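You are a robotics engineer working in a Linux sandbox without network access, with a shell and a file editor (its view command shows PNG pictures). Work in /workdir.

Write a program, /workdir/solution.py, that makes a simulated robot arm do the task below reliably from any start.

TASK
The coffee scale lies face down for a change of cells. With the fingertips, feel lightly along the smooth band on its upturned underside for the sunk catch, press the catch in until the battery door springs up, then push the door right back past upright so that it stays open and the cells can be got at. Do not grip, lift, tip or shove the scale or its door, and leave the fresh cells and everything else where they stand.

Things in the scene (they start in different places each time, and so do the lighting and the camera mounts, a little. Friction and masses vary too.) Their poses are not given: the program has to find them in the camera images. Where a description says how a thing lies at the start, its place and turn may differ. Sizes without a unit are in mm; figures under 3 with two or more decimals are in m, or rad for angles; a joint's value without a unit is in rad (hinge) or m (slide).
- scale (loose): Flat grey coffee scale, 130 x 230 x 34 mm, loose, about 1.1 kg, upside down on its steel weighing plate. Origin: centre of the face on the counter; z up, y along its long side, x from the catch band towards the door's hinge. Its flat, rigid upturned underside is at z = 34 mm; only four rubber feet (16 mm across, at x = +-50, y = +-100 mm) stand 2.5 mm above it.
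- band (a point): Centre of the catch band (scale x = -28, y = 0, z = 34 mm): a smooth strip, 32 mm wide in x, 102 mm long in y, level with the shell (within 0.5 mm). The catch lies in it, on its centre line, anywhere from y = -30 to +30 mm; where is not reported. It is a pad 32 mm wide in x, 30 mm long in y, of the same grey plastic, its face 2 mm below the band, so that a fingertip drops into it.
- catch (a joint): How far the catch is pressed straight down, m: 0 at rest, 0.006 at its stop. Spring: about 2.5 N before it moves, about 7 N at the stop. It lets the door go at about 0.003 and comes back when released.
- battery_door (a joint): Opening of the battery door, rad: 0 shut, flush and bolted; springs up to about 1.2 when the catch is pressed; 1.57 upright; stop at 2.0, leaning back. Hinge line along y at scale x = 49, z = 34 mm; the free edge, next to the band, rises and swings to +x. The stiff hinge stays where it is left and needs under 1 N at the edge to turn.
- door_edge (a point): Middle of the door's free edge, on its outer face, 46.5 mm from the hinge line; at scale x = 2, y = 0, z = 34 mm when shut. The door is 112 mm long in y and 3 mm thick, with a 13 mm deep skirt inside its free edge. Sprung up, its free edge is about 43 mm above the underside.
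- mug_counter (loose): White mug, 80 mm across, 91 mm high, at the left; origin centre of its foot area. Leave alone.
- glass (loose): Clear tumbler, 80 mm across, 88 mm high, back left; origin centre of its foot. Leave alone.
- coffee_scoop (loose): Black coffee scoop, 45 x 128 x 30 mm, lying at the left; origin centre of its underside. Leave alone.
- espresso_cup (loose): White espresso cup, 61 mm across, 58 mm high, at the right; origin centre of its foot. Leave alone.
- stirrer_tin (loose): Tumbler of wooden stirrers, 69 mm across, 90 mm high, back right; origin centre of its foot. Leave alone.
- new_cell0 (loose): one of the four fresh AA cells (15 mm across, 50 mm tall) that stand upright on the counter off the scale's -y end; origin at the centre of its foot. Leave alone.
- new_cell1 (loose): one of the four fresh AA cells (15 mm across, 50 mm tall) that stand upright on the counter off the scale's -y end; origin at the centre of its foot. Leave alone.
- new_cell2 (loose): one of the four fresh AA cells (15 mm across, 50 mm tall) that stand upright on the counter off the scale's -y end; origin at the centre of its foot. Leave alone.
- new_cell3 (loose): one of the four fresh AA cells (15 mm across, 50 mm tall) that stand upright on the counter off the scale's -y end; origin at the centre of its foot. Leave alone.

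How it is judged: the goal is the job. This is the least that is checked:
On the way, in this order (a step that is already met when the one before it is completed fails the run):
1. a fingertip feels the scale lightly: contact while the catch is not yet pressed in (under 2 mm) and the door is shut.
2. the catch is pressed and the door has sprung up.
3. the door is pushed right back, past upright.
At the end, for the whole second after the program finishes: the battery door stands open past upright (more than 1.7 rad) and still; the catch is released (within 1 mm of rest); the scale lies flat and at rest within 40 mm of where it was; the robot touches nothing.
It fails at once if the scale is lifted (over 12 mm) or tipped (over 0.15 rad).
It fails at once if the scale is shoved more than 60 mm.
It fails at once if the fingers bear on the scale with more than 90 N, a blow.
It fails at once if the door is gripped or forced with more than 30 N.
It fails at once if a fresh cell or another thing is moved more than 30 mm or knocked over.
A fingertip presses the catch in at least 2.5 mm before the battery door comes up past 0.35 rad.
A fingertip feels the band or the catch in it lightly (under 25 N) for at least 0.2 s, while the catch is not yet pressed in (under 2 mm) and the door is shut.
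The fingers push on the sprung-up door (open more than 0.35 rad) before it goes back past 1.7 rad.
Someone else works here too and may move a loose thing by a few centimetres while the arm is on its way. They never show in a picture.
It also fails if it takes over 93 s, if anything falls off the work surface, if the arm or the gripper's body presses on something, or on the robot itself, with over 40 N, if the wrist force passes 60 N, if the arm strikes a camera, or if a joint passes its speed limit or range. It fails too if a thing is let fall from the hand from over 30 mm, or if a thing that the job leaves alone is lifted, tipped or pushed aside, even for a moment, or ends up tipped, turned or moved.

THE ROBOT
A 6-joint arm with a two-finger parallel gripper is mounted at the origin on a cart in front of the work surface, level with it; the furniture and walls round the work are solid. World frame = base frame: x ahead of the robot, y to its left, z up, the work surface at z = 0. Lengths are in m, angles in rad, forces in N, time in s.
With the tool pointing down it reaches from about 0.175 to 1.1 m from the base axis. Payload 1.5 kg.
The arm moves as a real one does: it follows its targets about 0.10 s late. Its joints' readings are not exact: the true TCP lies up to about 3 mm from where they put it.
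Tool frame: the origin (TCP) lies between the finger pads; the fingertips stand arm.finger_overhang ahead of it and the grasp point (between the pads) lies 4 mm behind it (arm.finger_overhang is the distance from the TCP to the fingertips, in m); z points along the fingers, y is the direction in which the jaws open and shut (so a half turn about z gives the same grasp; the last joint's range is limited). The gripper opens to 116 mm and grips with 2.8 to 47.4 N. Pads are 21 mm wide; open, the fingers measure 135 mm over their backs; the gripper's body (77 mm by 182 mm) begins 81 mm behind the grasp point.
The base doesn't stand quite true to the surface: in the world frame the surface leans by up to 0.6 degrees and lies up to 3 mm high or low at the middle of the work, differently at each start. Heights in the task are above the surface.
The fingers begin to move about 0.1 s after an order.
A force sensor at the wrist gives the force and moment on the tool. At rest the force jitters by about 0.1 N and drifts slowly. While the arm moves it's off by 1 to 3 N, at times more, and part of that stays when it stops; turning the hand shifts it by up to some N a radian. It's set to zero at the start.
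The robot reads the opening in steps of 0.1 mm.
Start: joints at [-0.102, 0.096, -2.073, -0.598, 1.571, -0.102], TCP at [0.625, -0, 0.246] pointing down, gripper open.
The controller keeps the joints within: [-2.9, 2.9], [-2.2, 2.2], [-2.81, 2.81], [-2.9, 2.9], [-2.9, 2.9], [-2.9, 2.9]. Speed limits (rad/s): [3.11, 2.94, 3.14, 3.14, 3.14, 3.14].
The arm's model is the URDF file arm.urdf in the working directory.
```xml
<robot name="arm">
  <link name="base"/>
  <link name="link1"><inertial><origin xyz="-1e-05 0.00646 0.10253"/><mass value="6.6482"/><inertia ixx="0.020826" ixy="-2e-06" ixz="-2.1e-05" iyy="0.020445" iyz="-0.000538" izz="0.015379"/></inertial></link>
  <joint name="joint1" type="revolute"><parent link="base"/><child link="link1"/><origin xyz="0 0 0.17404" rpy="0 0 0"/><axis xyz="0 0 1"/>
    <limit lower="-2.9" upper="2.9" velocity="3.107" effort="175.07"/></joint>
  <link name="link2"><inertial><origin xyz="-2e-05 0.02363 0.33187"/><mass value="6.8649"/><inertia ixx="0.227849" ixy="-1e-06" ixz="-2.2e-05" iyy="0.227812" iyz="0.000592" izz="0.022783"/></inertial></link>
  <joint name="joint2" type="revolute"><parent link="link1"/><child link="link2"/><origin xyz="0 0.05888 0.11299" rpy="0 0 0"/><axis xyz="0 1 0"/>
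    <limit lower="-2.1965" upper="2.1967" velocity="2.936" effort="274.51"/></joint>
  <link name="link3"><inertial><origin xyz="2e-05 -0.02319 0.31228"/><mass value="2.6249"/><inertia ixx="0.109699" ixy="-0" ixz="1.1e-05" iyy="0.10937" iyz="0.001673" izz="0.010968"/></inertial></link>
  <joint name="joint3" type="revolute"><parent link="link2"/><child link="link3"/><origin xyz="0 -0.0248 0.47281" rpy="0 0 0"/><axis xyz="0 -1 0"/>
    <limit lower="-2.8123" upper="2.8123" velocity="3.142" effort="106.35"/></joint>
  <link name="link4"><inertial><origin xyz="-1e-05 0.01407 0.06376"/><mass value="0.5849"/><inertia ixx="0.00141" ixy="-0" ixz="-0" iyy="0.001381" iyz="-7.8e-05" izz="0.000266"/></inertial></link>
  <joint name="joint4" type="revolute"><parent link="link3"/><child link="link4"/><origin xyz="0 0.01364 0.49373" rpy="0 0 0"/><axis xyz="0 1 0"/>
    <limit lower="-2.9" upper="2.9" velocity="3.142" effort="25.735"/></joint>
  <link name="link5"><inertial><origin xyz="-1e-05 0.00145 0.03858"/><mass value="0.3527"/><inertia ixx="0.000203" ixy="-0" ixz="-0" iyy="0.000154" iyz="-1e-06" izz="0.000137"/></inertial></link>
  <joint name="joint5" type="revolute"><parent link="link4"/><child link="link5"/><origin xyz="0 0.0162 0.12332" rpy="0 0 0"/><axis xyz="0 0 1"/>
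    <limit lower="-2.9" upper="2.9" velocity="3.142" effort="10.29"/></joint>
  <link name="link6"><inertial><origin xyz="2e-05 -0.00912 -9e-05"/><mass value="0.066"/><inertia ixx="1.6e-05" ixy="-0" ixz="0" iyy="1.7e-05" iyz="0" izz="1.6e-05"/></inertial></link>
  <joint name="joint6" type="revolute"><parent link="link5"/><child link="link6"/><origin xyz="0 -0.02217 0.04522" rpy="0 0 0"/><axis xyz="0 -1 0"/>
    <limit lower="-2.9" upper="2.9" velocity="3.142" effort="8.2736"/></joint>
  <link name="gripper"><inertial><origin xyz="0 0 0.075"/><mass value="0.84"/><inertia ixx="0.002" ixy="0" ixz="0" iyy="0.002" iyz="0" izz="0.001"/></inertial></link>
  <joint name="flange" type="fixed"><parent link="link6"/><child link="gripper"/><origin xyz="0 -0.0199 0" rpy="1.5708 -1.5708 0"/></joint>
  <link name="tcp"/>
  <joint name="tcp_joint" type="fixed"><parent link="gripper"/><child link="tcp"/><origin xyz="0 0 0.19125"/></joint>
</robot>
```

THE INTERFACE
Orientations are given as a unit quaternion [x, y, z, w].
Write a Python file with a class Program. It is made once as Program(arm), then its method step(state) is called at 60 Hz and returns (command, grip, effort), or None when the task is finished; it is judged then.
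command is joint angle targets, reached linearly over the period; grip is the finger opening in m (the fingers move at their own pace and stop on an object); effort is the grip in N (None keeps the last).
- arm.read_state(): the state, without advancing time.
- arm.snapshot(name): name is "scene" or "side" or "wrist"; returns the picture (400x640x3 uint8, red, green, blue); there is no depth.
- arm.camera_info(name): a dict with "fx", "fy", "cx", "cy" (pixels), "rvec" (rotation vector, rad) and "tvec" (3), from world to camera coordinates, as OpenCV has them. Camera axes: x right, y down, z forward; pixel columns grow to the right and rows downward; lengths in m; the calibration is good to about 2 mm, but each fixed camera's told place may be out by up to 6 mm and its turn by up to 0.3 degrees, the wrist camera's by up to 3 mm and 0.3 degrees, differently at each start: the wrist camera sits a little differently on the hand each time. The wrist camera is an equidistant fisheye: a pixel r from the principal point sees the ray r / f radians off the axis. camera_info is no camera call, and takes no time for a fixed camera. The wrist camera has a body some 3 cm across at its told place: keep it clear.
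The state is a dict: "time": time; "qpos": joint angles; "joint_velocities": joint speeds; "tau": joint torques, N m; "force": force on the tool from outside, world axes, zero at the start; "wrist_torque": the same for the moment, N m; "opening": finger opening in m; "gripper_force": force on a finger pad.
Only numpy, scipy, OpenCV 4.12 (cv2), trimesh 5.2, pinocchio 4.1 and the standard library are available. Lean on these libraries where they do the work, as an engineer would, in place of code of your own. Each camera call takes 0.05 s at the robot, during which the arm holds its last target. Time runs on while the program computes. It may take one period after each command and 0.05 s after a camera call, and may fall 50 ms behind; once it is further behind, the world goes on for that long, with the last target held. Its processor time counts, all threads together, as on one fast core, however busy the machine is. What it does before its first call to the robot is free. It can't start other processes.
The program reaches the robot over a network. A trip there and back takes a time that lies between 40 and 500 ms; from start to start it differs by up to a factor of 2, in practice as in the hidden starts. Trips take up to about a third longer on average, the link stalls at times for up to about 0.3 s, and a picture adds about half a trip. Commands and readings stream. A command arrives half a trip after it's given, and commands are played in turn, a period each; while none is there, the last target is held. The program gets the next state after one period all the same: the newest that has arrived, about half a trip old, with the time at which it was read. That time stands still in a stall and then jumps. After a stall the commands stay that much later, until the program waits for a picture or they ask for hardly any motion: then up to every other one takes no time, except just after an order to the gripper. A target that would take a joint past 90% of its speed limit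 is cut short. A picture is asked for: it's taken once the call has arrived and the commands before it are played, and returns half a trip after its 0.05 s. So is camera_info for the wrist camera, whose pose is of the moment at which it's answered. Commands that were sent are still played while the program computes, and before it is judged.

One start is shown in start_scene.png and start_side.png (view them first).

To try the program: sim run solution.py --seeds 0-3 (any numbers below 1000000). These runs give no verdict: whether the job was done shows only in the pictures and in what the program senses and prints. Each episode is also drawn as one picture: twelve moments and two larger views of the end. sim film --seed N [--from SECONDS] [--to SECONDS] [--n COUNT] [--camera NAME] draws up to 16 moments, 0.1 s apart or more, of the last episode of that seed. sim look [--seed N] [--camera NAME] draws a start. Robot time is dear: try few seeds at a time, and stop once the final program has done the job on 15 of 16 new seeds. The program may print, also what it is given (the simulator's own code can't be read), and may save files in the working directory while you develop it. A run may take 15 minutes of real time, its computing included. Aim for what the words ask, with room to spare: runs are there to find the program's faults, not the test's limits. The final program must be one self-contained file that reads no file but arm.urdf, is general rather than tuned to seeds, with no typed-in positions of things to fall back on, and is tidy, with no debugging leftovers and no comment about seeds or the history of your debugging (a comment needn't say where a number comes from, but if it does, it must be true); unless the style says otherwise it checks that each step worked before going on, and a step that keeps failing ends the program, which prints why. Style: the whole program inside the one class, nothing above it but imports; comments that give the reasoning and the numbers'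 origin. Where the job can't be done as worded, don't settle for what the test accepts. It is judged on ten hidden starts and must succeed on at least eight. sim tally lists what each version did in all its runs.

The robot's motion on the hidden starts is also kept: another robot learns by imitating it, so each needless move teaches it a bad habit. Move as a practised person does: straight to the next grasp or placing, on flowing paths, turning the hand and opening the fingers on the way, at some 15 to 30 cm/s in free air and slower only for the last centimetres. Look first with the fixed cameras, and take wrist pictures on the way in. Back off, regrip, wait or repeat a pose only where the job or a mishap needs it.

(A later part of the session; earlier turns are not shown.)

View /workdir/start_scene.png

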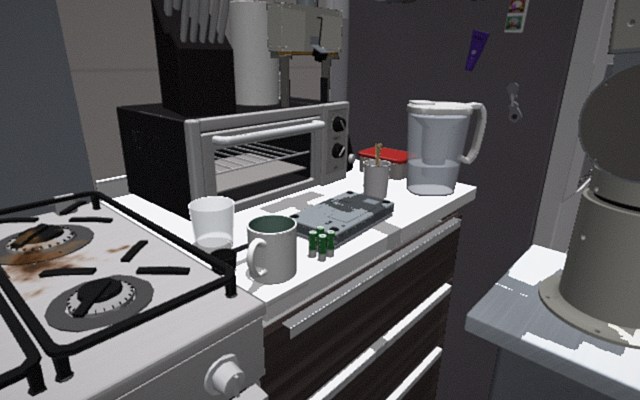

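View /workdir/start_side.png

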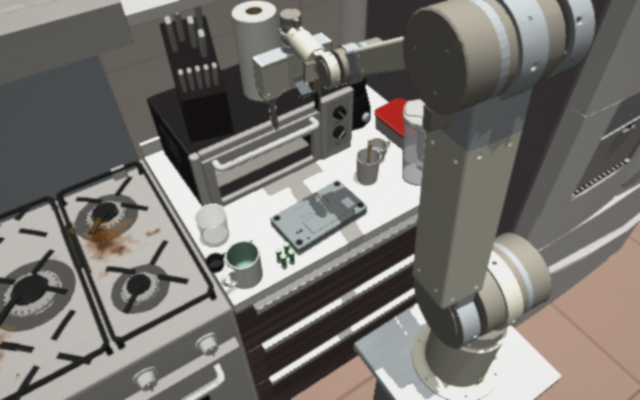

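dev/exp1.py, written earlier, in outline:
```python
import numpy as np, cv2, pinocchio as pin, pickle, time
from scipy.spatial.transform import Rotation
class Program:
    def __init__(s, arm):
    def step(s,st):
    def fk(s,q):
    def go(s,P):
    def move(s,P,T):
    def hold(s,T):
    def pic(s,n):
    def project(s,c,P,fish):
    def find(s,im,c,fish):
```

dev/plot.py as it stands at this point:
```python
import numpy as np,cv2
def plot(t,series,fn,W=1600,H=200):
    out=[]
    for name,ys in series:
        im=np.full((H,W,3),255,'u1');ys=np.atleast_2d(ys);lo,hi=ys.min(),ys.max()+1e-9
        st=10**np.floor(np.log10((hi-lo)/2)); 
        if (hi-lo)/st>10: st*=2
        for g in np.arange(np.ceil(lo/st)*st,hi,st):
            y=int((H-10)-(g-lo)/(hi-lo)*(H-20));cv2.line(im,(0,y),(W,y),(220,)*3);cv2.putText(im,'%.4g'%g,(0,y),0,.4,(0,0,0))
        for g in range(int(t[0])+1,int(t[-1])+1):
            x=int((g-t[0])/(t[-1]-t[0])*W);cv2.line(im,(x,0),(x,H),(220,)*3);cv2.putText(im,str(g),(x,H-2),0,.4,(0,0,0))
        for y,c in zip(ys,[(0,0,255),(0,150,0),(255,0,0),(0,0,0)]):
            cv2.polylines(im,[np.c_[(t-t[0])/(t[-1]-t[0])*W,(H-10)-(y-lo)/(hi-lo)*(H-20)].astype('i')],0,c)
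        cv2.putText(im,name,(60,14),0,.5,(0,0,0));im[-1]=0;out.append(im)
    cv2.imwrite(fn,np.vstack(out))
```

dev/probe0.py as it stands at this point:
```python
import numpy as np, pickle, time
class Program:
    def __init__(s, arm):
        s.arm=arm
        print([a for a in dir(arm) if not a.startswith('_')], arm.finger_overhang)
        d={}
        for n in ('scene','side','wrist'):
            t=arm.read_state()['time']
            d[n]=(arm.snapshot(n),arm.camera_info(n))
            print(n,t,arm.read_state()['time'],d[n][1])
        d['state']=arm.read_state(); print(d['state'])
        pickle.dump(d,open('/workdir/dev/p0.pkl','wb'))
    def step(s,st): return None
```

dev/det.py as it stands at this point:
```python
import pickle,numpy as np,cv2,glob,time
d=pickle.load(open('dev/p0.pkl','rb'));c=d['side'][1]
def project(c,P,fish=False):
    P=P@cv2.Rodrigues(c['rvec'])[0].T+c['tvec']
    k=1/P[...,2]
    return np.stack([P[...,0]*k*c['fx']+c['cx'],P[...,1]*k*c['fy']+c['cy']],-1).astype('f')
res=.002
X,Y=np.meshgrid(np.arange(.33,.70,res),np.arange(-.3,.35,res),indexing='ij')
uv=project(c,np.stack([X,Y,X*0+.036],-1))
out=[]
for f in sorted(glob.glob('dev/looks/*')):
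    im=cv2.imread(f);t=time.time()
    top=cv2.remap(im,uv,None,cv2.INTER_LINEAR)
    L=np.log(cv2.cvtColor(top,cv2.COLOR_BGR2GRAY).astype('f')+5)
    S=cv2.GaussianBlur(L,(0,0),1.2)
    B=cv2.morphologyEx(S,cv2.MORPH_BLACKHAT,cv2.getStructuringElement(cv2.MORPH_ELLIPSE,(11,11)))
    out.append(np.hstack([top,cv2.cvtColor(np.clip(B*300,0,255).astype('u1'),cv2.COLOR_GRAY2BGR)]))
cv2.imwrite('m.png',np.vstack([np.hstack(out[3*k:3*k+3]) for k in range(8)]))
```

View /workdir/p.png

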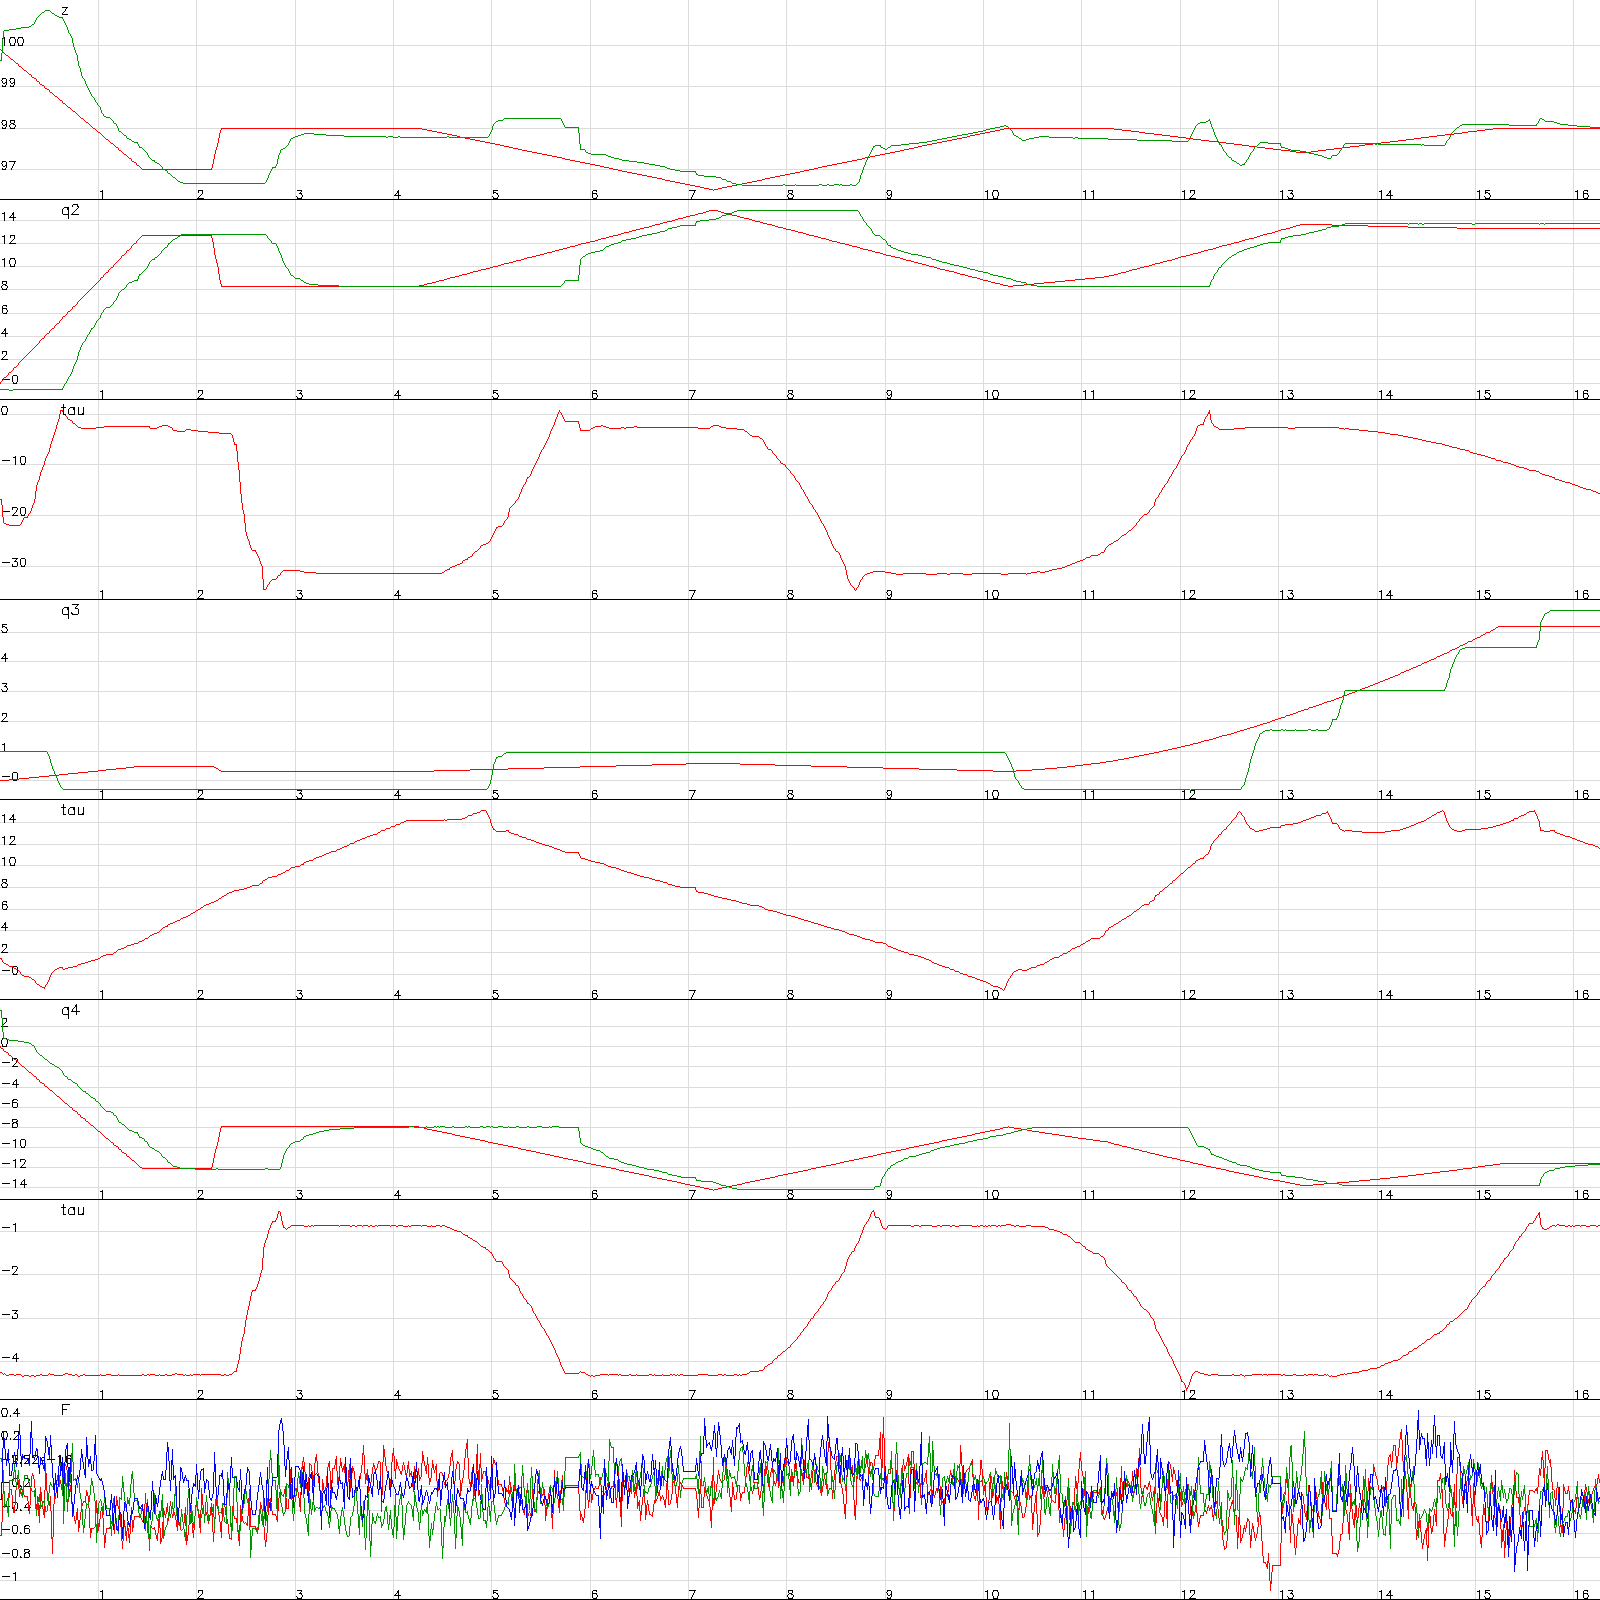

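```bash
cd /workdir; cat > dev/g2.py <<'E'
import pickle,numpy as np,cv2,sys
np.set_printoptions(precision=4,suppress=True,linewidth=150)
sys.path.insert(0,'dev')
from exp1 import Program
log,pics=pickle.load(open('dev/e1_502424.pkl','rb'))
class A:
    def read_state(s):return pics[0][3]
s=Program(A())
for n,im,c,st in pics:
    if n=='wrist':
        p,R=s.fk(st['qpos']);Rc=cv2.Rodrigues(c['rvec'])[0];C=-Rc.T@c['tvec']
        print(st['time'],R.T@(C-p),cv2.Rodrigues(R.T@Rc.T)[0].T)
def ik(P):
    for _ in range(4):s.go(P)
    return s.q.copy()
for P in ([.42,0.1,.034,-.35,.3],[.5,0,.034,0,.3],[.54,-.08,.034,.35,.45]):
    P=np.array(P);q=ik(P);print('q',q)
    for n,d in (('down 1mm',[0,0,-.001,0,0]),('slide 8mm',[-.008*np.sin(P[3]),.008*np.cos(P[3]),0,0,0]),('tilt 1deg',[0,0,0,0,.01745])):print('  ',n,(ik(P+d)-q)*1e3)
n,im,c,st=pics[3]
o,a,k,R=s.find(im,c,True)
g=np.stack(np.meshgrid(np.arange(-.08,.08,.0002),np.arange(-.13,.13,.0002),indexing='ij'),-1)
W=(k*g)@R.T+o
top=cv2.remap(im,s.project(c,np.dstack([W,W[...,0]*0+.033]),True),None,cv2.INTER_CUBIC)
cv2.imwrite('m.png',top[...,::-1])
E
python3 dev/g2.py
```

View /workdir/m.png

```text
1.2667 [ 0.0661 -0.0186 -0.1796] [[-0.1773 -0.1794  1.565 ]]
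3.8833 [ 0.0661 -0.0186 -0.1796] [[-0.1773 -0.1794  1.565 ]]
5.5667 [ 0.0661 -0.0186 -0.1796] [[-0.1773 -0.1794  1.5649]]
22.3833 [ 0.0661 -0.0186 -0.1796] [[-0.1773 -0.1794  1.565 ]]
q [ 0.1673  0.4415 -2.692  -1.8253  1.4241  0.4979]
   down 1mm [ 0.      4.8627  0.6574 -4.2053  0.      0.    ]
   slide 8mm [18.621  -1.7742 10.081  14.5573 -4.8105 18.1908]
   tilt 1deg [  5.4286  17.916   -2.5399 -35.1531  -9.805    2.9528]
q [-0.1497  0.4778 -2.5719 -1.7757  1.6149 -0.1431]
   down 1mm [ 0.      3.9035  0.5738 -3.3296  0.      0.    ]
   slide 8mm [18.6858  0.5051  0.3015 -0.9426 -5.4724 17.8818]
   tilt 1deg [ -1.4247  14.843   -4.2453 -36.3152   2.9216  -0.5731]
q [-0.3975  0.5623 -2.4963 -1.8282  1.871  -0.6955]
   down 1mm [ 0.      3.5032  0.6586 -2.8446  0.     -0.    ]
   slide 8mm [ 13.1288   0.9246  -8.6556 -13.3783  -4.4077  12.9369]
   tilt 1deg [ -5.7172  12.7777  -2.4786 -27.5976  13.1336  -1.3997]
2.11828 0.5000000000000002 -0.04999999999999977 -0.15707963267948966 [np.float32(4.8558493), np.float32(5.2429557)]
```

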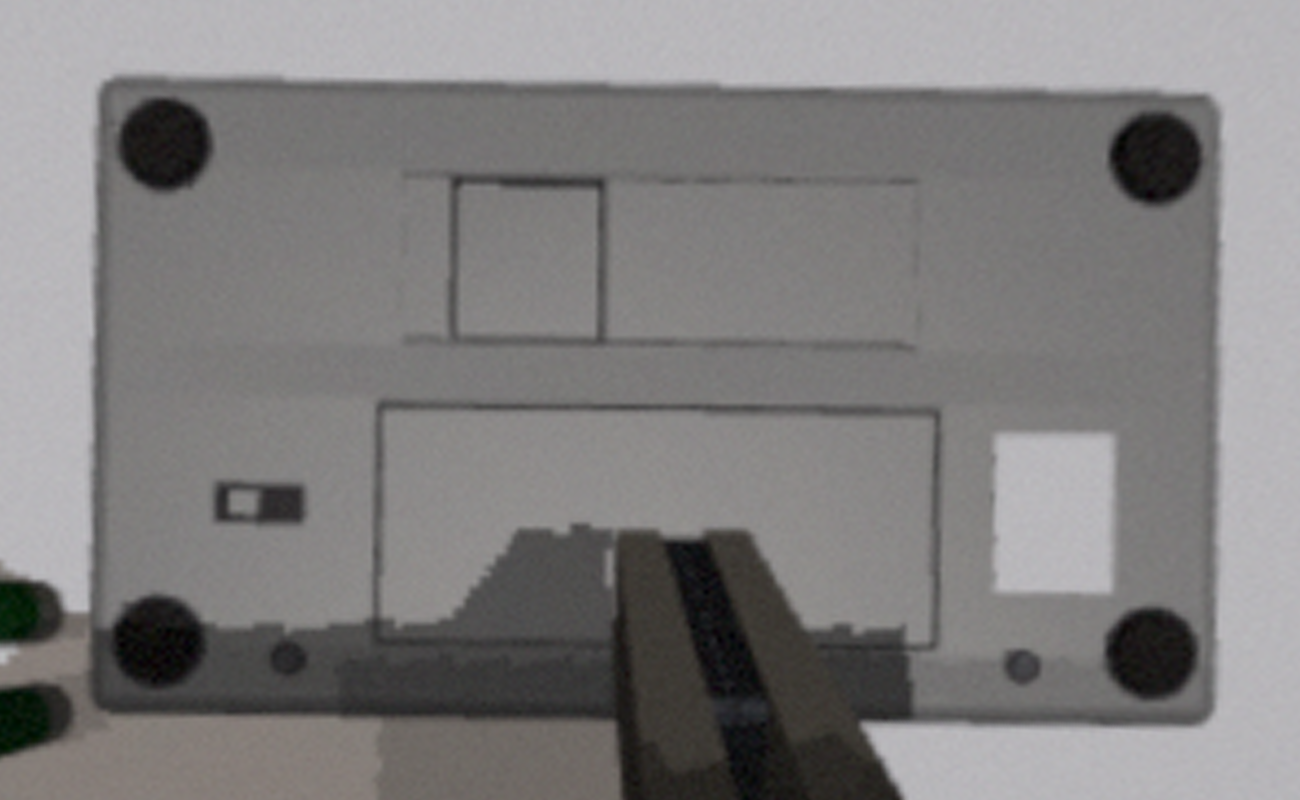

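```bash
cd /workdir; cat > solution.py <<'E'
from collections import deque

import cv2
import numpy as np
import pinocchio as pin
from scipy.ndimage import gaussian_filter1d
from scipy.optimize import least_squares
from scipy.spatial.transform import Rotation


class Program:
    """Feels along the scale's band for the catch, presses it and pushes the door back.

    The closed fingers serve as one fingertip. A hand pose is (x, y, z, yaw, tilt): the
    place of the fingertip's lowest edge, the turn about the vertical, and how far the
    hand leans back towards the robot. The lean keeps the gripper's body and the wrist
    camera away from the oven behind the scale. A scale pose is (x, y, z, yaw) of the
    middle of its underside.
    """

    class Failed(Exception):
        """A step did not work; the message says why."""

    DT = 1 / 60

    # The scale, from the task's description (m, rad).
    HEIGHT = 0.034
    FEET = np.array([[x, y, 0.00125] for x in (-0.05, 0.05) for y in (-0.1, 0.1)])
    FOOT_RADIUS = 0.008
    BAND_X = -0.028
    CATCH_RANGE, CATCH_HALF, CATCH_SUNK = 0.030, 0.015, 0.002
    HINGE_X, DOOR_WIDTH, DOOR_HALF, DOOR_THICK, SKIRT = 0.049, 0.0465, 0.056, 0.003, 0.013
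    # Middle of the white label, measured in a wrist picture. It tells the ends apart.
    LABEL = np.array([0.022, 0.079, 0.0])

    PAD_WIDTH = 0.021
    GRIP = 20.0
    TILT = np.radians(20)

    STIFFNESS = 12000.0
    FEEL_FORCE = 1.2
    FEEL_SPEED = 0.008
    FEEL_LENGTH = 0.030
    ROLL_RATE = np.radians(1.2)

    def __init__(self, arm):
        self.arm = arm
        self.model = pin.buildModelFromUrdf("arm.urdf")
        self.data = self.model.createData()
        self.tcp = self.model.getFrameId("tcp")
        self.tip_offset = np.array([-self.PAD_WIDTH / 2, 0, arm.finger_overhang])
        self.state = arm.read_state()
        self.q = self.state["qpos"].copy()
        self.hand = np.r_[self.tip_frame(self.q).translation, 0, 0]
        self.forces = deque(maxlen=30)
        self.script = self.job()

    def step(self, state):
        if state["time"] > self.state["time"] or not self.forces:
            self.forces.append(state["force"])
        self.state = state
        try:
            return next(self.script, None)
        except self.Failed as why:
            print("Stopped:", why)
            return None

    # ------------------------------------------------------------------ the job

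    def job(self):
        scale = self.find_scale(self.picture("side"), None)
        self.calibrate_wrist_camera()
        yield from self.reach(scale)
        view = self.picture("wrist")
        scale = self.refine(view, self.find_scale(view, scale))
        catch = self.find_catch(view, scale)
        print(scale, catch, self.lag)
        band = yield from self.feel(scale, catch)
        yield from self.press(band)
        scale[2] = band
        yield from self.push_door(scale, catch)

    def reach(self, scale):
        goal = self.over(scale, self.BAND_X, 0, 0.035, self.TILT)
        goal[:3] -= 0.035 * self.ahead(goal)
        yield from self.move(goal, via=[self.hand[:3] - [0.12, 0, 0], goal[:3] + [0, 0, 0.10]])

    def feel(self, scale, catch):
        start = catch - np.copysign(self.FEEL_LENGTH, catch)
        goal = self.over(scale, self.BAND_X, catch, 0, self.TILT)
        hover = self.over(scale, self.BAND_X, start, 0.0045, self.TILT)
        roll = self.ROLL_RATE * np.sign(np.hypot(*hover[:2]) - np.hypot(*goal[:2]))
        hover[4] -= 4 * roll
        goal[:3] -= 0.008 * self.ahead(goal)
        hover[:3] -= 0.008 * self.ahead(goal)
        yield from self.move(hover, speed=0.07, via=[hover[:3] + [0, 0, 0.015]])
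        self.tag = "down"
        speed = min(0.002, 0.0006 / self.lag)
        while True:
            yield self.nudge([0, 0, -speed], roll)
            if self.tip()[2] < hover[2] + 0.0005:
                zero = np.median(list(self.forces)[:15], axis=0)
                if self.force(zero)[2] > 2:
                    break
            if self.hand[2] < scale[2] - 0.008:
                raise self.Failed("no band")
        band = self.tip()[2] + self.force(zero)[2] / self.STIFFNESS
        print("band-vision", band - scale[2])
        self.tag = "slide"
        along = 0.0
        ticks = 0
        while True:
            ticks += 1
            load = self.force(zero)[2]
            z = self.tip()[2]
            if load > 0.4:
                band += 0.15 * (z + load / self.STIFFNESS - band)
            else:
                band += 0.15 * min(z - band, 0)
            rest = goal[:2] - self.hand[:2]
            left = np.linalg.norm(rest)
            if left < 0.0002:
                break
            wanted = self.FEEL_SPEED if ticks * self.DT > self.lag and load < 2.5 else 0
            along += np.clip(wanted - along, -0.03 * self.DT, 0.03 * self.DT)
            rise = np.clip((band - self.FEEL_FORCE / self.STIFFNESS - self.hand[2]) / 0.1, -0.002, 0.003)
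            yield self.nudge(np.r_[rest / left * along, rise], roll)
        return band

    def press(self, band):
        self.tag = "press"
        goal = self.hand.copy()
        goal[2] = band - 0.0068
        yield from self.move(goal, speed=0.005)
        yield from self.wait(self.lag)

    def push_door(self, scale, catch):
        self.tag = ""
        ready = self.over(scale, self.BAND_X + 0.005, catch / 2, 0.026, self.TILT)
        ready[:3] -= 0.008 * self.ahead(ready)
        yield from self.move(ready, speed=0.05, via=[self.hand[:3] + [0, 0, 0.015]])
        view = self.picture("wrist")
        self.picture("side")
        new = self.refine(view, self.find_scale(view, scale, flip=False))
        print("moved", new - scale)
        scale[[0, 1, 3]] = new[[0, 1, 3]]
        away = np.cos(scale[3]) > 0
        self.tag = "push"
        goal = self.over(scale, self.finger_place(1.93, 0.026, self.TILT, away), 0, 0.026, self.TILT)
        yield from self.move(goal, speed=0.05)
        yield from self.wait(0.15)
        back = self.over(scale, -0.015 if away else 0.035, 0, 0.075, self.TILT)
        via = self.over(scale, 0.025 if away else 0.045, 0, 0.03, self.TILT)
        yield from self.move(back, speed=0.1, via=[via[:3]])
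        self.tag = ""
        self.picture("wrist")
        self.picture("side")

    def finger_place(self, angle, height, tilt, away):
        """Scale x of the fingertip's low edge at which the fingers hold the door at `angle`."""
        out = np.array([-np.cos(angle), np.sin(angle)])
        inward = np.array([-np.sin(angle), -np.cos(angle)])
        skirt = self.DOOR_WIDTH * out + self.SKIRT * inward
        if not away:
            return self.HINGE_X + skirt[0] - (skirt[1] - height) * np.tan(tilt)
        front = self.PAD_WIDTH * np.array([np.cos(tilt), np.sin(tilt)]) + [0, height]
        at_skirt = skirt[0] + (skirt[1] - front[1]) * np.tan(tilt)
        at_plate = (self.DOOR_THICK - front[1] * inward[1]) / inward[0]
        return self.HINGE_X + min(at_skirt, at_plate) - front[0]

    # ------------------------------------------------------------------- motion

    def tip_frame(self, q):
        pin.framesForwardKinematics(self.model, self.data, q)
        return self.data.oMf[self.tcp] * pin.SE3(np.eye(3), self.tip_offset)

    def tip(self):
        return self.tip_frame(self.state["qpos"]).translation

    def force(self, zero):
        return np.mean(list(self.forces)[-3:], axis=0) - zero

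    @staticmethod
    def ahead(hand):
        return np.array([np.cos(hand[3]), np.sin(hand[3]), 0])

    @staticmethod
    def on_scale(scale, points):
        """World coordinates of points given in the frame of the scale's underside."""
        c, s = np.cos(scale[3]), np.sin(scale[3])
        return np.asarray(points) @ np.array([[c, s, 0], [-s, c, 0], [0, 0, 1]]) + scale[:3]

    def over(self, scale, x, y, height, tilt):
        """Hand pose square to the scale, its camera on the side away from the robot."""
        yaw = (scale[3] + np.pi / 2) % np.pi - np.pi / 2
        return np.r_[self.on_scale(scale, [x, y, height]), yaw, tilt]

    def command(self, hand):
        """Newton steps from the last joint targets to the given hand pose."""
        turn = Rotation.from_euler("ZYX", [hand[3], -hand[4], np.pi]).as_matrix()
        tcp = hand[:3] - turn @ self.tip_offset
        for _ in range(2):
            jacobian = pin.computeFrameJacobian(
                self.model, self.data, self.q, self.tcp, pin.LOCAL_WORLD_ALIGNED)
            now = pin.updateFramePlacement(self.model, self.data, self.tcp)
            error = np.r_[tcp - now.translation, pin.log3(turn @ now.rotation.T)]
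            self.q = self.q + np.linalg.solve(jacobian, error)
        self.hand = hand
        return self.q, 0.0, self.GRIP

    def nudge(self, velocity, roll=0.0):
        return self.command(self.hand + self.DT * np.r_[velocity, 0, roll])

    def wait(self, seconds):
        for _ in range(round(seconds / self.DT)):
            yield self.command(self.hand)

    def move(self, goal, speed=0.18, via=()):
        """Bezier curve with control points `via`, eased in and out; `speed` is the mean."""
        start = self.hand
        u = np.linspace(0, 1, 100)[:, None]
        curve = [start[:3], *via, goal[:3]]
        while len(curve) > 1:
            curve = [a + u * (b - a) for a, b in zip(curve, curve[1:])]
        curve = curve[0]
        arc = np.r_[0, np.cumsum(np.linalg.norm(np.diff(curve, axis=0), axis=1))]
        ticks = max(round(arc[-1] / speed / self.DT), 20)
        for tick in range(1, ticks + 1):
            share = (1 - np.cos(np.pi * tick / ticks)) / 2
            hand = start + share * (goal - start)
            hand[:3] = [np.interp(share * arc[-1], arc, axis) for axis in curve.T]
            yield self.command(hand)

    # ------------------------------------------------------------------- vision

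    @staticmethod
    def camera_from_world(info):
        return pin.SE3(cv2.Rodrigues(np.array(info["rvec"]))[0], np.array(info["tvec"]))

    def calibrate_wrist_camera(self):
        before = self.arm.read_state()["time"]
        self.wrist_info = self.arm.camera_info("wrist")
        self.lag = self.arm.read_state()["time"] - before + 0.1
        self.mount = self.camera_from_world(self.wrist_info) * self.tip_frame(self.state["qpos"])

    def picture(self, name):
        """Returns a function that gives the log brightness seen at world points."""
        image = self.arm.snapshot(name)
        if name == "wrist":
            info = self.wrist_info
            pose = self.mount * self.tip_frame(self.arm.read_state()["qpos"]).inverse()
        else:
            info = self.arm.camera_info(name)
            pose = self.camera_from_world(info)
        return self.sampler(image, info, pose, name == "wrist")

    @staticmethod
    def sampler(image, info, pose, fisheye):
        log = np.log(cv2.cvtColor(image, cv2.COLOR_RGB2GRAY).astype(np.float32) + 8)

        def view(points):
            x, y, z = np.moveaxis(points @ pose.rotation.T + pose.translation, -1, 0)
            r = np.hypot(x, y) + 1e-9
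            gain = np.arctan2(r, z) / r if fisheye else 1 / z
            u = (info["fx"] * gain * x + info["cx"]).astype(np.float32)
            v = (info["fy"] * gain * y + info["cy"]).astype(np.float32)
            return cv2.remap(log, u, v, cv2.INTER_LINEAR, borderMode=cv2.BORDER_REPLICATE)

        return view

    @staticmethod
    def grid(xs, ys, z=0.0):
        x, y = np.meshgrid(xs, ys, indexing="ij")
        return np.dstack([x, y, np.full_like(x, z)])

    def find_scale(self, view, guess, flip=True):
        cell, pad = 0.002, 60
        if guess is None:
            xs, ys = np.arange(0.2, 0.8, cell), np.arange(-0.45, 0.45, cell)
            yaws = np.radians(np.arange(-90, 90, 2))
        else:
            around = np.arange(-pad - 35, pad + 36) * cell
            xs, ys = guess[0] + around, guess[1] + around
            yaws = guess[3] + np.radians(np.arange(-30, 31, 1.5))
        top = cv2.GaussianBlur(view(self.grid(xs, ys, self.HEIGHT + self.FEET[0, 2])), (0, 0), 1)
        ring = [np.roll(top, (round(5.5 * np.cos(a)), round(5.5 * np.sin(a))), (0, 1))
                for a in np.arange(8) * np.pi / 4]
        spots = np.sqrt(np.clip(np.sort(ring, axis=0)[1] - top, 0, None))
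        spots = cv2.GaussianBlur(np.minimum(spots, 0.7), (0, 0), 1)
        best = -1
        for yaw in yaws:
            feet = np.rint(self.on_scale([0, 0, 0, yaw], self.FEET)[:, :2] / cell).astype(int) + pad
            score = sum(spots[i:i + len(xs) - 2 * pad, j:j + len(ys) - 2 * pad] for i, j in feet)
            _, peak, _, (j, i) = cv2.minMaxLoc(score)
            if peak > best:
                best, scale = peak, np.array([xs[i + pad], ys[j + pad], self.HEIGHT, yaw])
        self.best = best
        if not flip:
            return scale
        return max((scale, scale + [0, 0, 0, np.pi]), key=lambda s: self.label_contrast(view, s))

    def label_contrast(self, view, scale):
        patch = self.grid(np.linspace(-0.010, 0.010, 7), np.linspace(-0.006, 0.006, 5)) + self.LABEL
        label, inner, across = (view(self.on_scale(scale, patch + shift))
                                for shift in ([0, 0, 0], [0, -0.03, 0], [-0.04, 0, 0]))
        return np.median(label) - min(np.median(inner), np.median(across))

    def refine(self, view, scale):
        return scale

    def find_catch(self, view, scale):
        step = 0.00025
        ys = np.arange(-0.05, 0.05, step)
        band = view(self.on_scale(scale, self.grid(self.BAND_X + np.linspace(-0.013, 0.013, 27), ys)))
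        seams = cv2.morphologyEx(band, cv2.MORPH_BLACKHAT, np.ones((1, 15)))
        seams = np.sqrt(gaussian_filter1d(np.median(seams, axis=0), 2))
        places = np.arange(-self.CATCH_RANGE - 0.001, self.CATCH_RANGE + 0.001, step)
        score = sum(np.interp(places + side * self.CATCH_HALF, ys, seams) for side in (-1, 1))
        return places[score.argmax()]
E
python3 - <<'E'
s=open('/workdir/solution.py').read()
s=s.replace('''    def refine(self, view, scale):
        return scale
''','''    def refine(self, view, scale):
        """Fits the pose, height included, to the outlines of the feet that are in sight."""
        angles = np.arange(24) * np.pi / 12
        spokes = np.c_[np.cos(angles), np.sin(angles), 0 * angles]
        radii = np.arange(0.003, 0.014, 0.0002)
        seen, centres = [], []
        for foot in self.FEET:
            centre = self.on_scale(scale, foot)
            for _ in range(2):
                rays = view(centre + spokes[:, None] * radii[:, None])
                rise = gaussian_filter1d(np.exp(rays), 3, axis=1, order=1)
                rim = radii[rise.argmax(axis=1)]
                terms = np.c_[spokes[:, :2], np.ones(len(spokes))]
                fit = least_squares(lambda p: terms @ p - rim, [0, 0, self.FOOT_RADIUS],
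                                    jac=lambda p: terms.copy(), loss="cauchy", f_scale=0.0004, max_nfev=10)
                centre = centre + [*fit.x[:2], 0]
            if np.mean(abs(fit.fun) < 0.0007) > 0.7 and abs(fit.x[2] - self.FOOT_RADIUS) < 0.0015:
                seen.append(foot)
                centres.append(centre)
        if len(seen) < 2:
            raise self.Failed("the scale's feet are not in sight")
        eye = view.eye
        rays = np.array(centres) - eye

        def misfit(pose):
            feet = self.on_scale(pose, seen) - eye
            return (feet - rays * feet[:, 2:] / rays[:, 2:])[:, :2].ravel()

        fit = least_squares(misfit, scale)
        print("feet", len(seen), abs(fit.fun).max())
        return fit.x
''')
s=s.replace('''        return view

''','''        view.eye = pose.inverse().translation
        return view

''')
open('/workdir/solution.py','w').write(s)
E
cat > dev/wrap.py <<'E'

import pickle,hashlib
_P=Program
class _Arm:
    def __init__(s,a,o): s.a=a;s.o=o;s.finger_overhang=a.finger_overhang;s.read_state=a.read_state
    def snapshot(s,n):
        im=s.a.snapshot(n);s.o.pics.append((n,im,s.a.read_state()));return im
    def camera_info(s,n):
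        c=s.a.camera_info(n);s.o.infos[n]=c;return c
class Program(_P):
    def __init__(s,arm):
        np.set_printoptions(precision=4,suppress=True,linewidth=150)
        s.pics=[];s.infos={};s.log=[];s.tag=''
        super().__init__(_Arm(arm,s))
    def step(s,st):
        r=None
        try: r=super().step(st)
        finally:
            s.log.append(dict(st,cmd=s.hand.copy(),qc=s.q.copy(),tip=s.tip().copy(),tag=s.tag))
            if r is None:
                k=hashlib.md5(repr(s.infos['side']['tvec']).encode()).hexdigest()[:4]
                pickle.dump((s.log,s.pics,s.infos),open('/workdir/dev/log/%s.pkl'%k,'wb'));print('log',k)
        return r
E
mkdir -p dev/log; cat > dev/run.sh <<'E'
cd /workdir; cat solution.py dev/wrap.py > dev/logged.py; sim run dev/logged.py --seeds $1
E
cat > dev/t1.py <<'E'
import sys,pickle,glob,time,numpy as np,cv2
sys.path.insert(0,'.');from solution import Program as P
np.set_printoptions(precision=4,suppress=True,linewidth=150)
d=pickle.load(open('dev/p0.pkl','rb'));c=d['side'][1]
class A:
    finger_overhang=.008
    def read_state(s):return d['state']
p=P(A());out=[]
for f in sorted(glob.glob('dev/looks/*')):
    im=cv2.imread(f)[...,::-1].copy();t=time.time()
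    v=p.sampler(im,c,p.camera_from_world(c),False);s=p.find_scale(v,None)
    print(s,round(p.best,2),p.label_contrast(v,s),p.label_contrast(v,s+[0,0,0,np.pi]),round(time.time()-t,3))
    out.append(np.exp(v(p.on_scale(s,p.grid(np.arange(-.09,.09,.001),np.arange(-.15,.15,.001)))))-8)
cv2.imwrite('m.png',np.vstack([np.hstack(out[4*k:4*k+4]) for k in range(6)]))
log,pics=pickle.load(open('dev/e1_502424.pkl','rb'));s=np.array([.498,-.046,.034,3])
for n,im,c,st in pics[3:6]:
    t=time.time();v=p.sampler(im,c,p.camera_from_world(c),True);s=p.refine(v,p.find_scale(v,s));print(s,p.best,p.find_catch(v,s),time.time()-t)
E
python3 dev/t1.py
```

View /workdir/m.png

```text
[ 0.466 -0.01   0.034  0.   ] 2.41 0.39904928 0.066046715 0.034
[ 0.474   0.034   0.034  -0.3142] 1.58 0.4913082 0.038393974 0.025
[ 0.498  -0.082   0.034  -0.1745] 2.54 0.573082 0.49942732 0.027
[0.514  0.022  0.034  3.2812] 2.61 0.5450587 0.47933674 0.025
[ 0.492   0.082   0.034  -0.2443] 2.27 0.52339935 0.033457756 0.025
[0.476  0.074  0.034  0.1745] 2.49 0.384583 0.016113758 0.026
[0.458  0.014  0.034  0.0698] 2.25 0.52859306 0.5081258 0.025
[0.482  0.     0.034  2.9322] 1.7 0.4352522 -0.003712654 0.024
[ 0.472   0.002   0.034  -0.3491] 1.98 0.4766717 0.15793228 0.024
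[0.446  0.022  0.034  3.1416] 2.67 0.9480815 0.19197226 0.025
[ 0.432   0.012   0.034  -0.1047] 2.68 1.1038842 0.5804229 0.024
[ 0.492  -0.052   0.034   3.4208] 2.41 0.433712 -0.544569 0.023
[ 0.492   0.046   0.034  -0.1396] 2.51 0.49799967 0.06510019 0.025
[ 0.534 -0.056  0.034  3.351] 2.32 0.55200815 -0.19883204 0.026
[ 0.526  -0.004   0.034  -0.0698] 2.48 0.9897895 0.40977573 0.027
[ 0.492  -0.062   0.034   2.8972] 2.59 1.1908307 0.11388302 0.026
[ 0.486  -0.036   0.034  -0.4538] 2.08 0.9290314 0.13814354 0.027
[ 0.462  -0.006   0.034  -0.0349] 2.51 0.561924 0.14788532 0.025
[ 0.448  -0.038   0.034   0.0349] 2.62 0.8548565 0.09883785 0.026
[ 0.52   -0.032   0.034   3.4208] 2.11 0.46683407 0.14952612 0.031
[ 0.472  -0.044   0.034   2.9322] 2.54 0.52256393 0.14862013 0.025
[ 0.452  -0.018   0.034   0.2443] 2.6 1.0135403 0.20688629 0.026
[0.532  0.028  0.034  0.1047] 2.31 0.41069174 0.09289265 0.027
[ 0.458 -0.006  0.034  3.002] 2.62 0.5452604 0.11055231 0.027
feet 4 0.00024233394062794789
[ 0.5003 -0.0517  0.0297  2.9716] 2.695164918899536 -0.026499999999999996 0.02125072479248047
feet 2 2.2551405187698492e-17
[ 0.5012 -0.0513  0.03    2.9721] 1.2751078605651855 -0.026499999999999996 0.0171048641204834
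feet 2 2.4424906541753444e-15
[0.5048 0.0148 0.0304 3.1764] 1.3318716287612915 -0.026499999999999996 0.017087459564208984
[ WARN:0@1.416] global loadsave.cpp:1063 imwrite_ Unsupported depth image for selected encoder is fallbacked to CV_8U.
```

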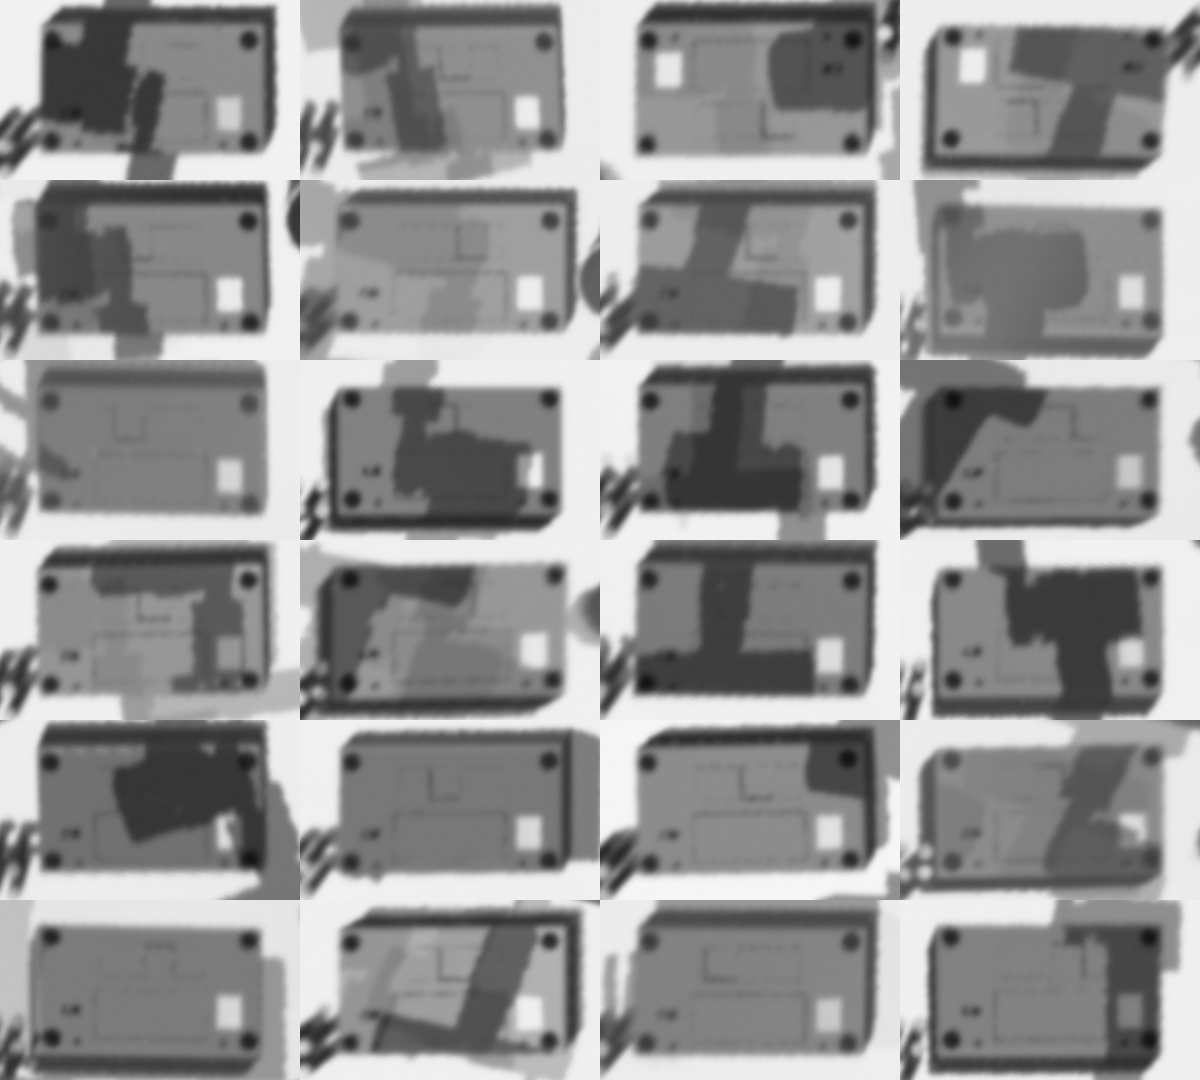

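```bash
cd /workdir; python3 - <<'E'
s=open('solution.py').read()
a=s.index("        patch = self.grid(np.linspace(-0.010");b=s.index("    def refine")
s=s[:a]+'''        angles = np.arange(32) * np.pi / 16
        square = np.c_[np.cos(angles), np.sin(angles), 0 * angles]
        square /= abs(square).max(axis=1, keepdims=True)
        rims = np.array([square * (self.LABEL_HALF + gap) for gap in (-0.005, 0.005)])
        inside, outside = view(self.on_scale(scale, self.LABEL + rims))
        return np.mean(np.clip(inside - outside, -0.25, 0.25))

'''+s[b:]
s=s.replace("    LABEL = np.array([0.022, 0.079, 0.0])\n","    LABEL = np.array([0.022, 0.079, 0.0])\n    LABEL_HALF = np.array([0.016, 0.012, 0.0])\n")
open('solution.py','w').write(s)
E
python3 dev/t1.py 2>&1; sh dev/run.sh 0,5
cat > dev/v3.py <<'E'
import pickle,sys,numpy as np,cv2
from plot import plot
P=[];I=[]
for k in sys.argv[1:]:
    log,pics,inf=pickle.load(open('dev/log/%s.pkl'%k,'rb'))
    I.append(np.hstack([p[1] for p in pics if p[0]=='wrist'][:3]+[pics[0][1]*0]*3)[:,:1920])
    L=[l for l in log if l['tag']]
    g=lambda k:np.array([l[k] for l in L]).T
    t=np.arange(len(L))/60;z=[l['cmd'][2] for l in L if l['tag']=='slide'];z=z[-1] if z else .034
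    plot(t,[(k+' z',np.clip(np.array([g('cmd')[2],g('tip')[2]])-z,-.002,.002)*1e3),('F',g('force')),('y',np.array([g('cmd')[1],g('tip')[1]])*1e3)],'p.png',H=150);P.append(cv2.imread('p.png'))
cv2.imwrite('p.png',np.vstack(P));cv2.imwrite('m.png',np.vstack(I)[...,::-1])
E
```

```text
[ WARN:0@1.232] global loadsave.cpp:1063 imwrite_ Unsupported depth image for selected encoder is fallbacked to CV_8U.
[ 0.466 -0.01   0.034  0.   ] 2.41 0.25 -0.011689767 0.039
[ 0.474   0.034   0.034  -0.3142] 1.58 0.25 -0.013718352 0.028
[ 0.498  -0.082   0.034   2.9671] 2.54 0.25 0.028247848 0.024
[0.514  0.022  0.034  0.1396] 2.61 0.24877287 0.11093204 0.025
[ 0.492   0.082   0.034  -0.2443] 2.27 0.25 -0.031400353 0.025
[0.476  0.074  0.034  0.1745] 2.49 0.25 -0.014489323 0.023
[0.458  0.014  0.034  0.0698] 2.25 0.25 0.10502131 0.025
[0.482  0.     0.034  2.9322] 1.7 0.25 -0.0007966906 0.025
[ 0.472   0.002   0.034  -0.3491] 1.98 0.24965464 0.013699681 0.023
[0.446  0.022  0.034  3.1416] 2.67 0.25 0.013607532 0.023
[ 0.432   0.012   0.034  -0.1047] 2.68 0.25 0.048453137 0.029
[ 0.492  -0.052   0.034   3.4208] 2.41 0.25 -0.062145263 0.025
[ 0.492   0.046   0.034  -0.1396] 2.51 0.20777538 0.018033966 0.023
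[ 0.534 -0.056  0.034  3.351] 2.32 0.23365548 -0.0043875873 0.025
[ 0.526  -0.004   0.034  -0.0698] 2.48 0.24998967 0.008096337 0.023
[ 0.492  -0.062   0.034   2.8972] 2.59 0.25 0.014577985 0.023
[ 0.486  -0.036   0.034  -0.4538] 2.08 0.25 0.017913029 0.024
[ 0.462  -0.006   0.034  -0.0349] 2.51 0.25 0.016733438 0.025
[ 0.448  -0.038   0.034   0.0349] 2.62 0.25 0.009463519 0.025
[ 0.52   -0.032   0.034   3.4208] 2.11 0.22241063 0.0079790205 0.027
[ 0.472  -0.044   0.034   2.9322] 2.54 0.25 0.0055244565 0.024
[ 0.452  -0.018   0.034   0.2443] 2.6 0.24978 0.03870459 0.022
[0.532  0.028  0.034  0.1047] 2.31 0.2478382 0.011577368 0.022
[ 0.458 -0.006  0.034  3.002] 2.62 0.25 0.0062275827 0.021
feet 4 0.00024233394062794789
[ 0.5003 -0.0517  0.0297  2.9716] 2.695164918899536 -0.026499999999999996 0.016882658004760742
feet 2 8.326672684688674e-17
[ 0.5012 -0.0513  0.03    6.1137] 1.2751078605651855 0.028750000000000053 0.014227151870727539
feet 2 2.2620794126737565e-15
[0.5048 0.0148 0.0304 9.4596] 1.3318716287612915 -0.026499999999999996 0.013950347900390625
seed 0: stopped at 55.78 s: the arm or the gripper's body pressed on something with over 40 N (gripper body/arm wrist3 on toaster_oven_c20) (55.78 s)
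  peaks (forces smoothed over 0.04 s; joint_speed as a share of its limit): {'wrist_N': 41.49, 'joint_speed': 0.47}
  printed:
    feet 4 0.0002281135297179937
    [0.4998 0.0597 0.0314 0.0658] 0.018500000000000044 0.25
    band-vision 0.0034838584485990948
seed 5: ran (14.74 s)
  peaks (forces smoothed over 0.04 s; joint_speed as a share of its limit): {'wrist_N': 6.29, 'joint_speed': 0.49}
  printed:
    feet 2 1.249000902703301e-16
    [ 0.5012 -0.0519  0.0284  2.9676] -0.026499999999999996 0.32499999999999996
    band-vision 0.0021541221827575396
    feet 2 1.4014067684087195e-12
    moved [ 0.0003 -0.0008 -0.0005 -0.0012]
    log a062
seed 0 drawn, picture: /workdir/pics/film_6_0.png
seed 5 drawn, picture: /workdir/pics/film_6_5.png
2 run
```

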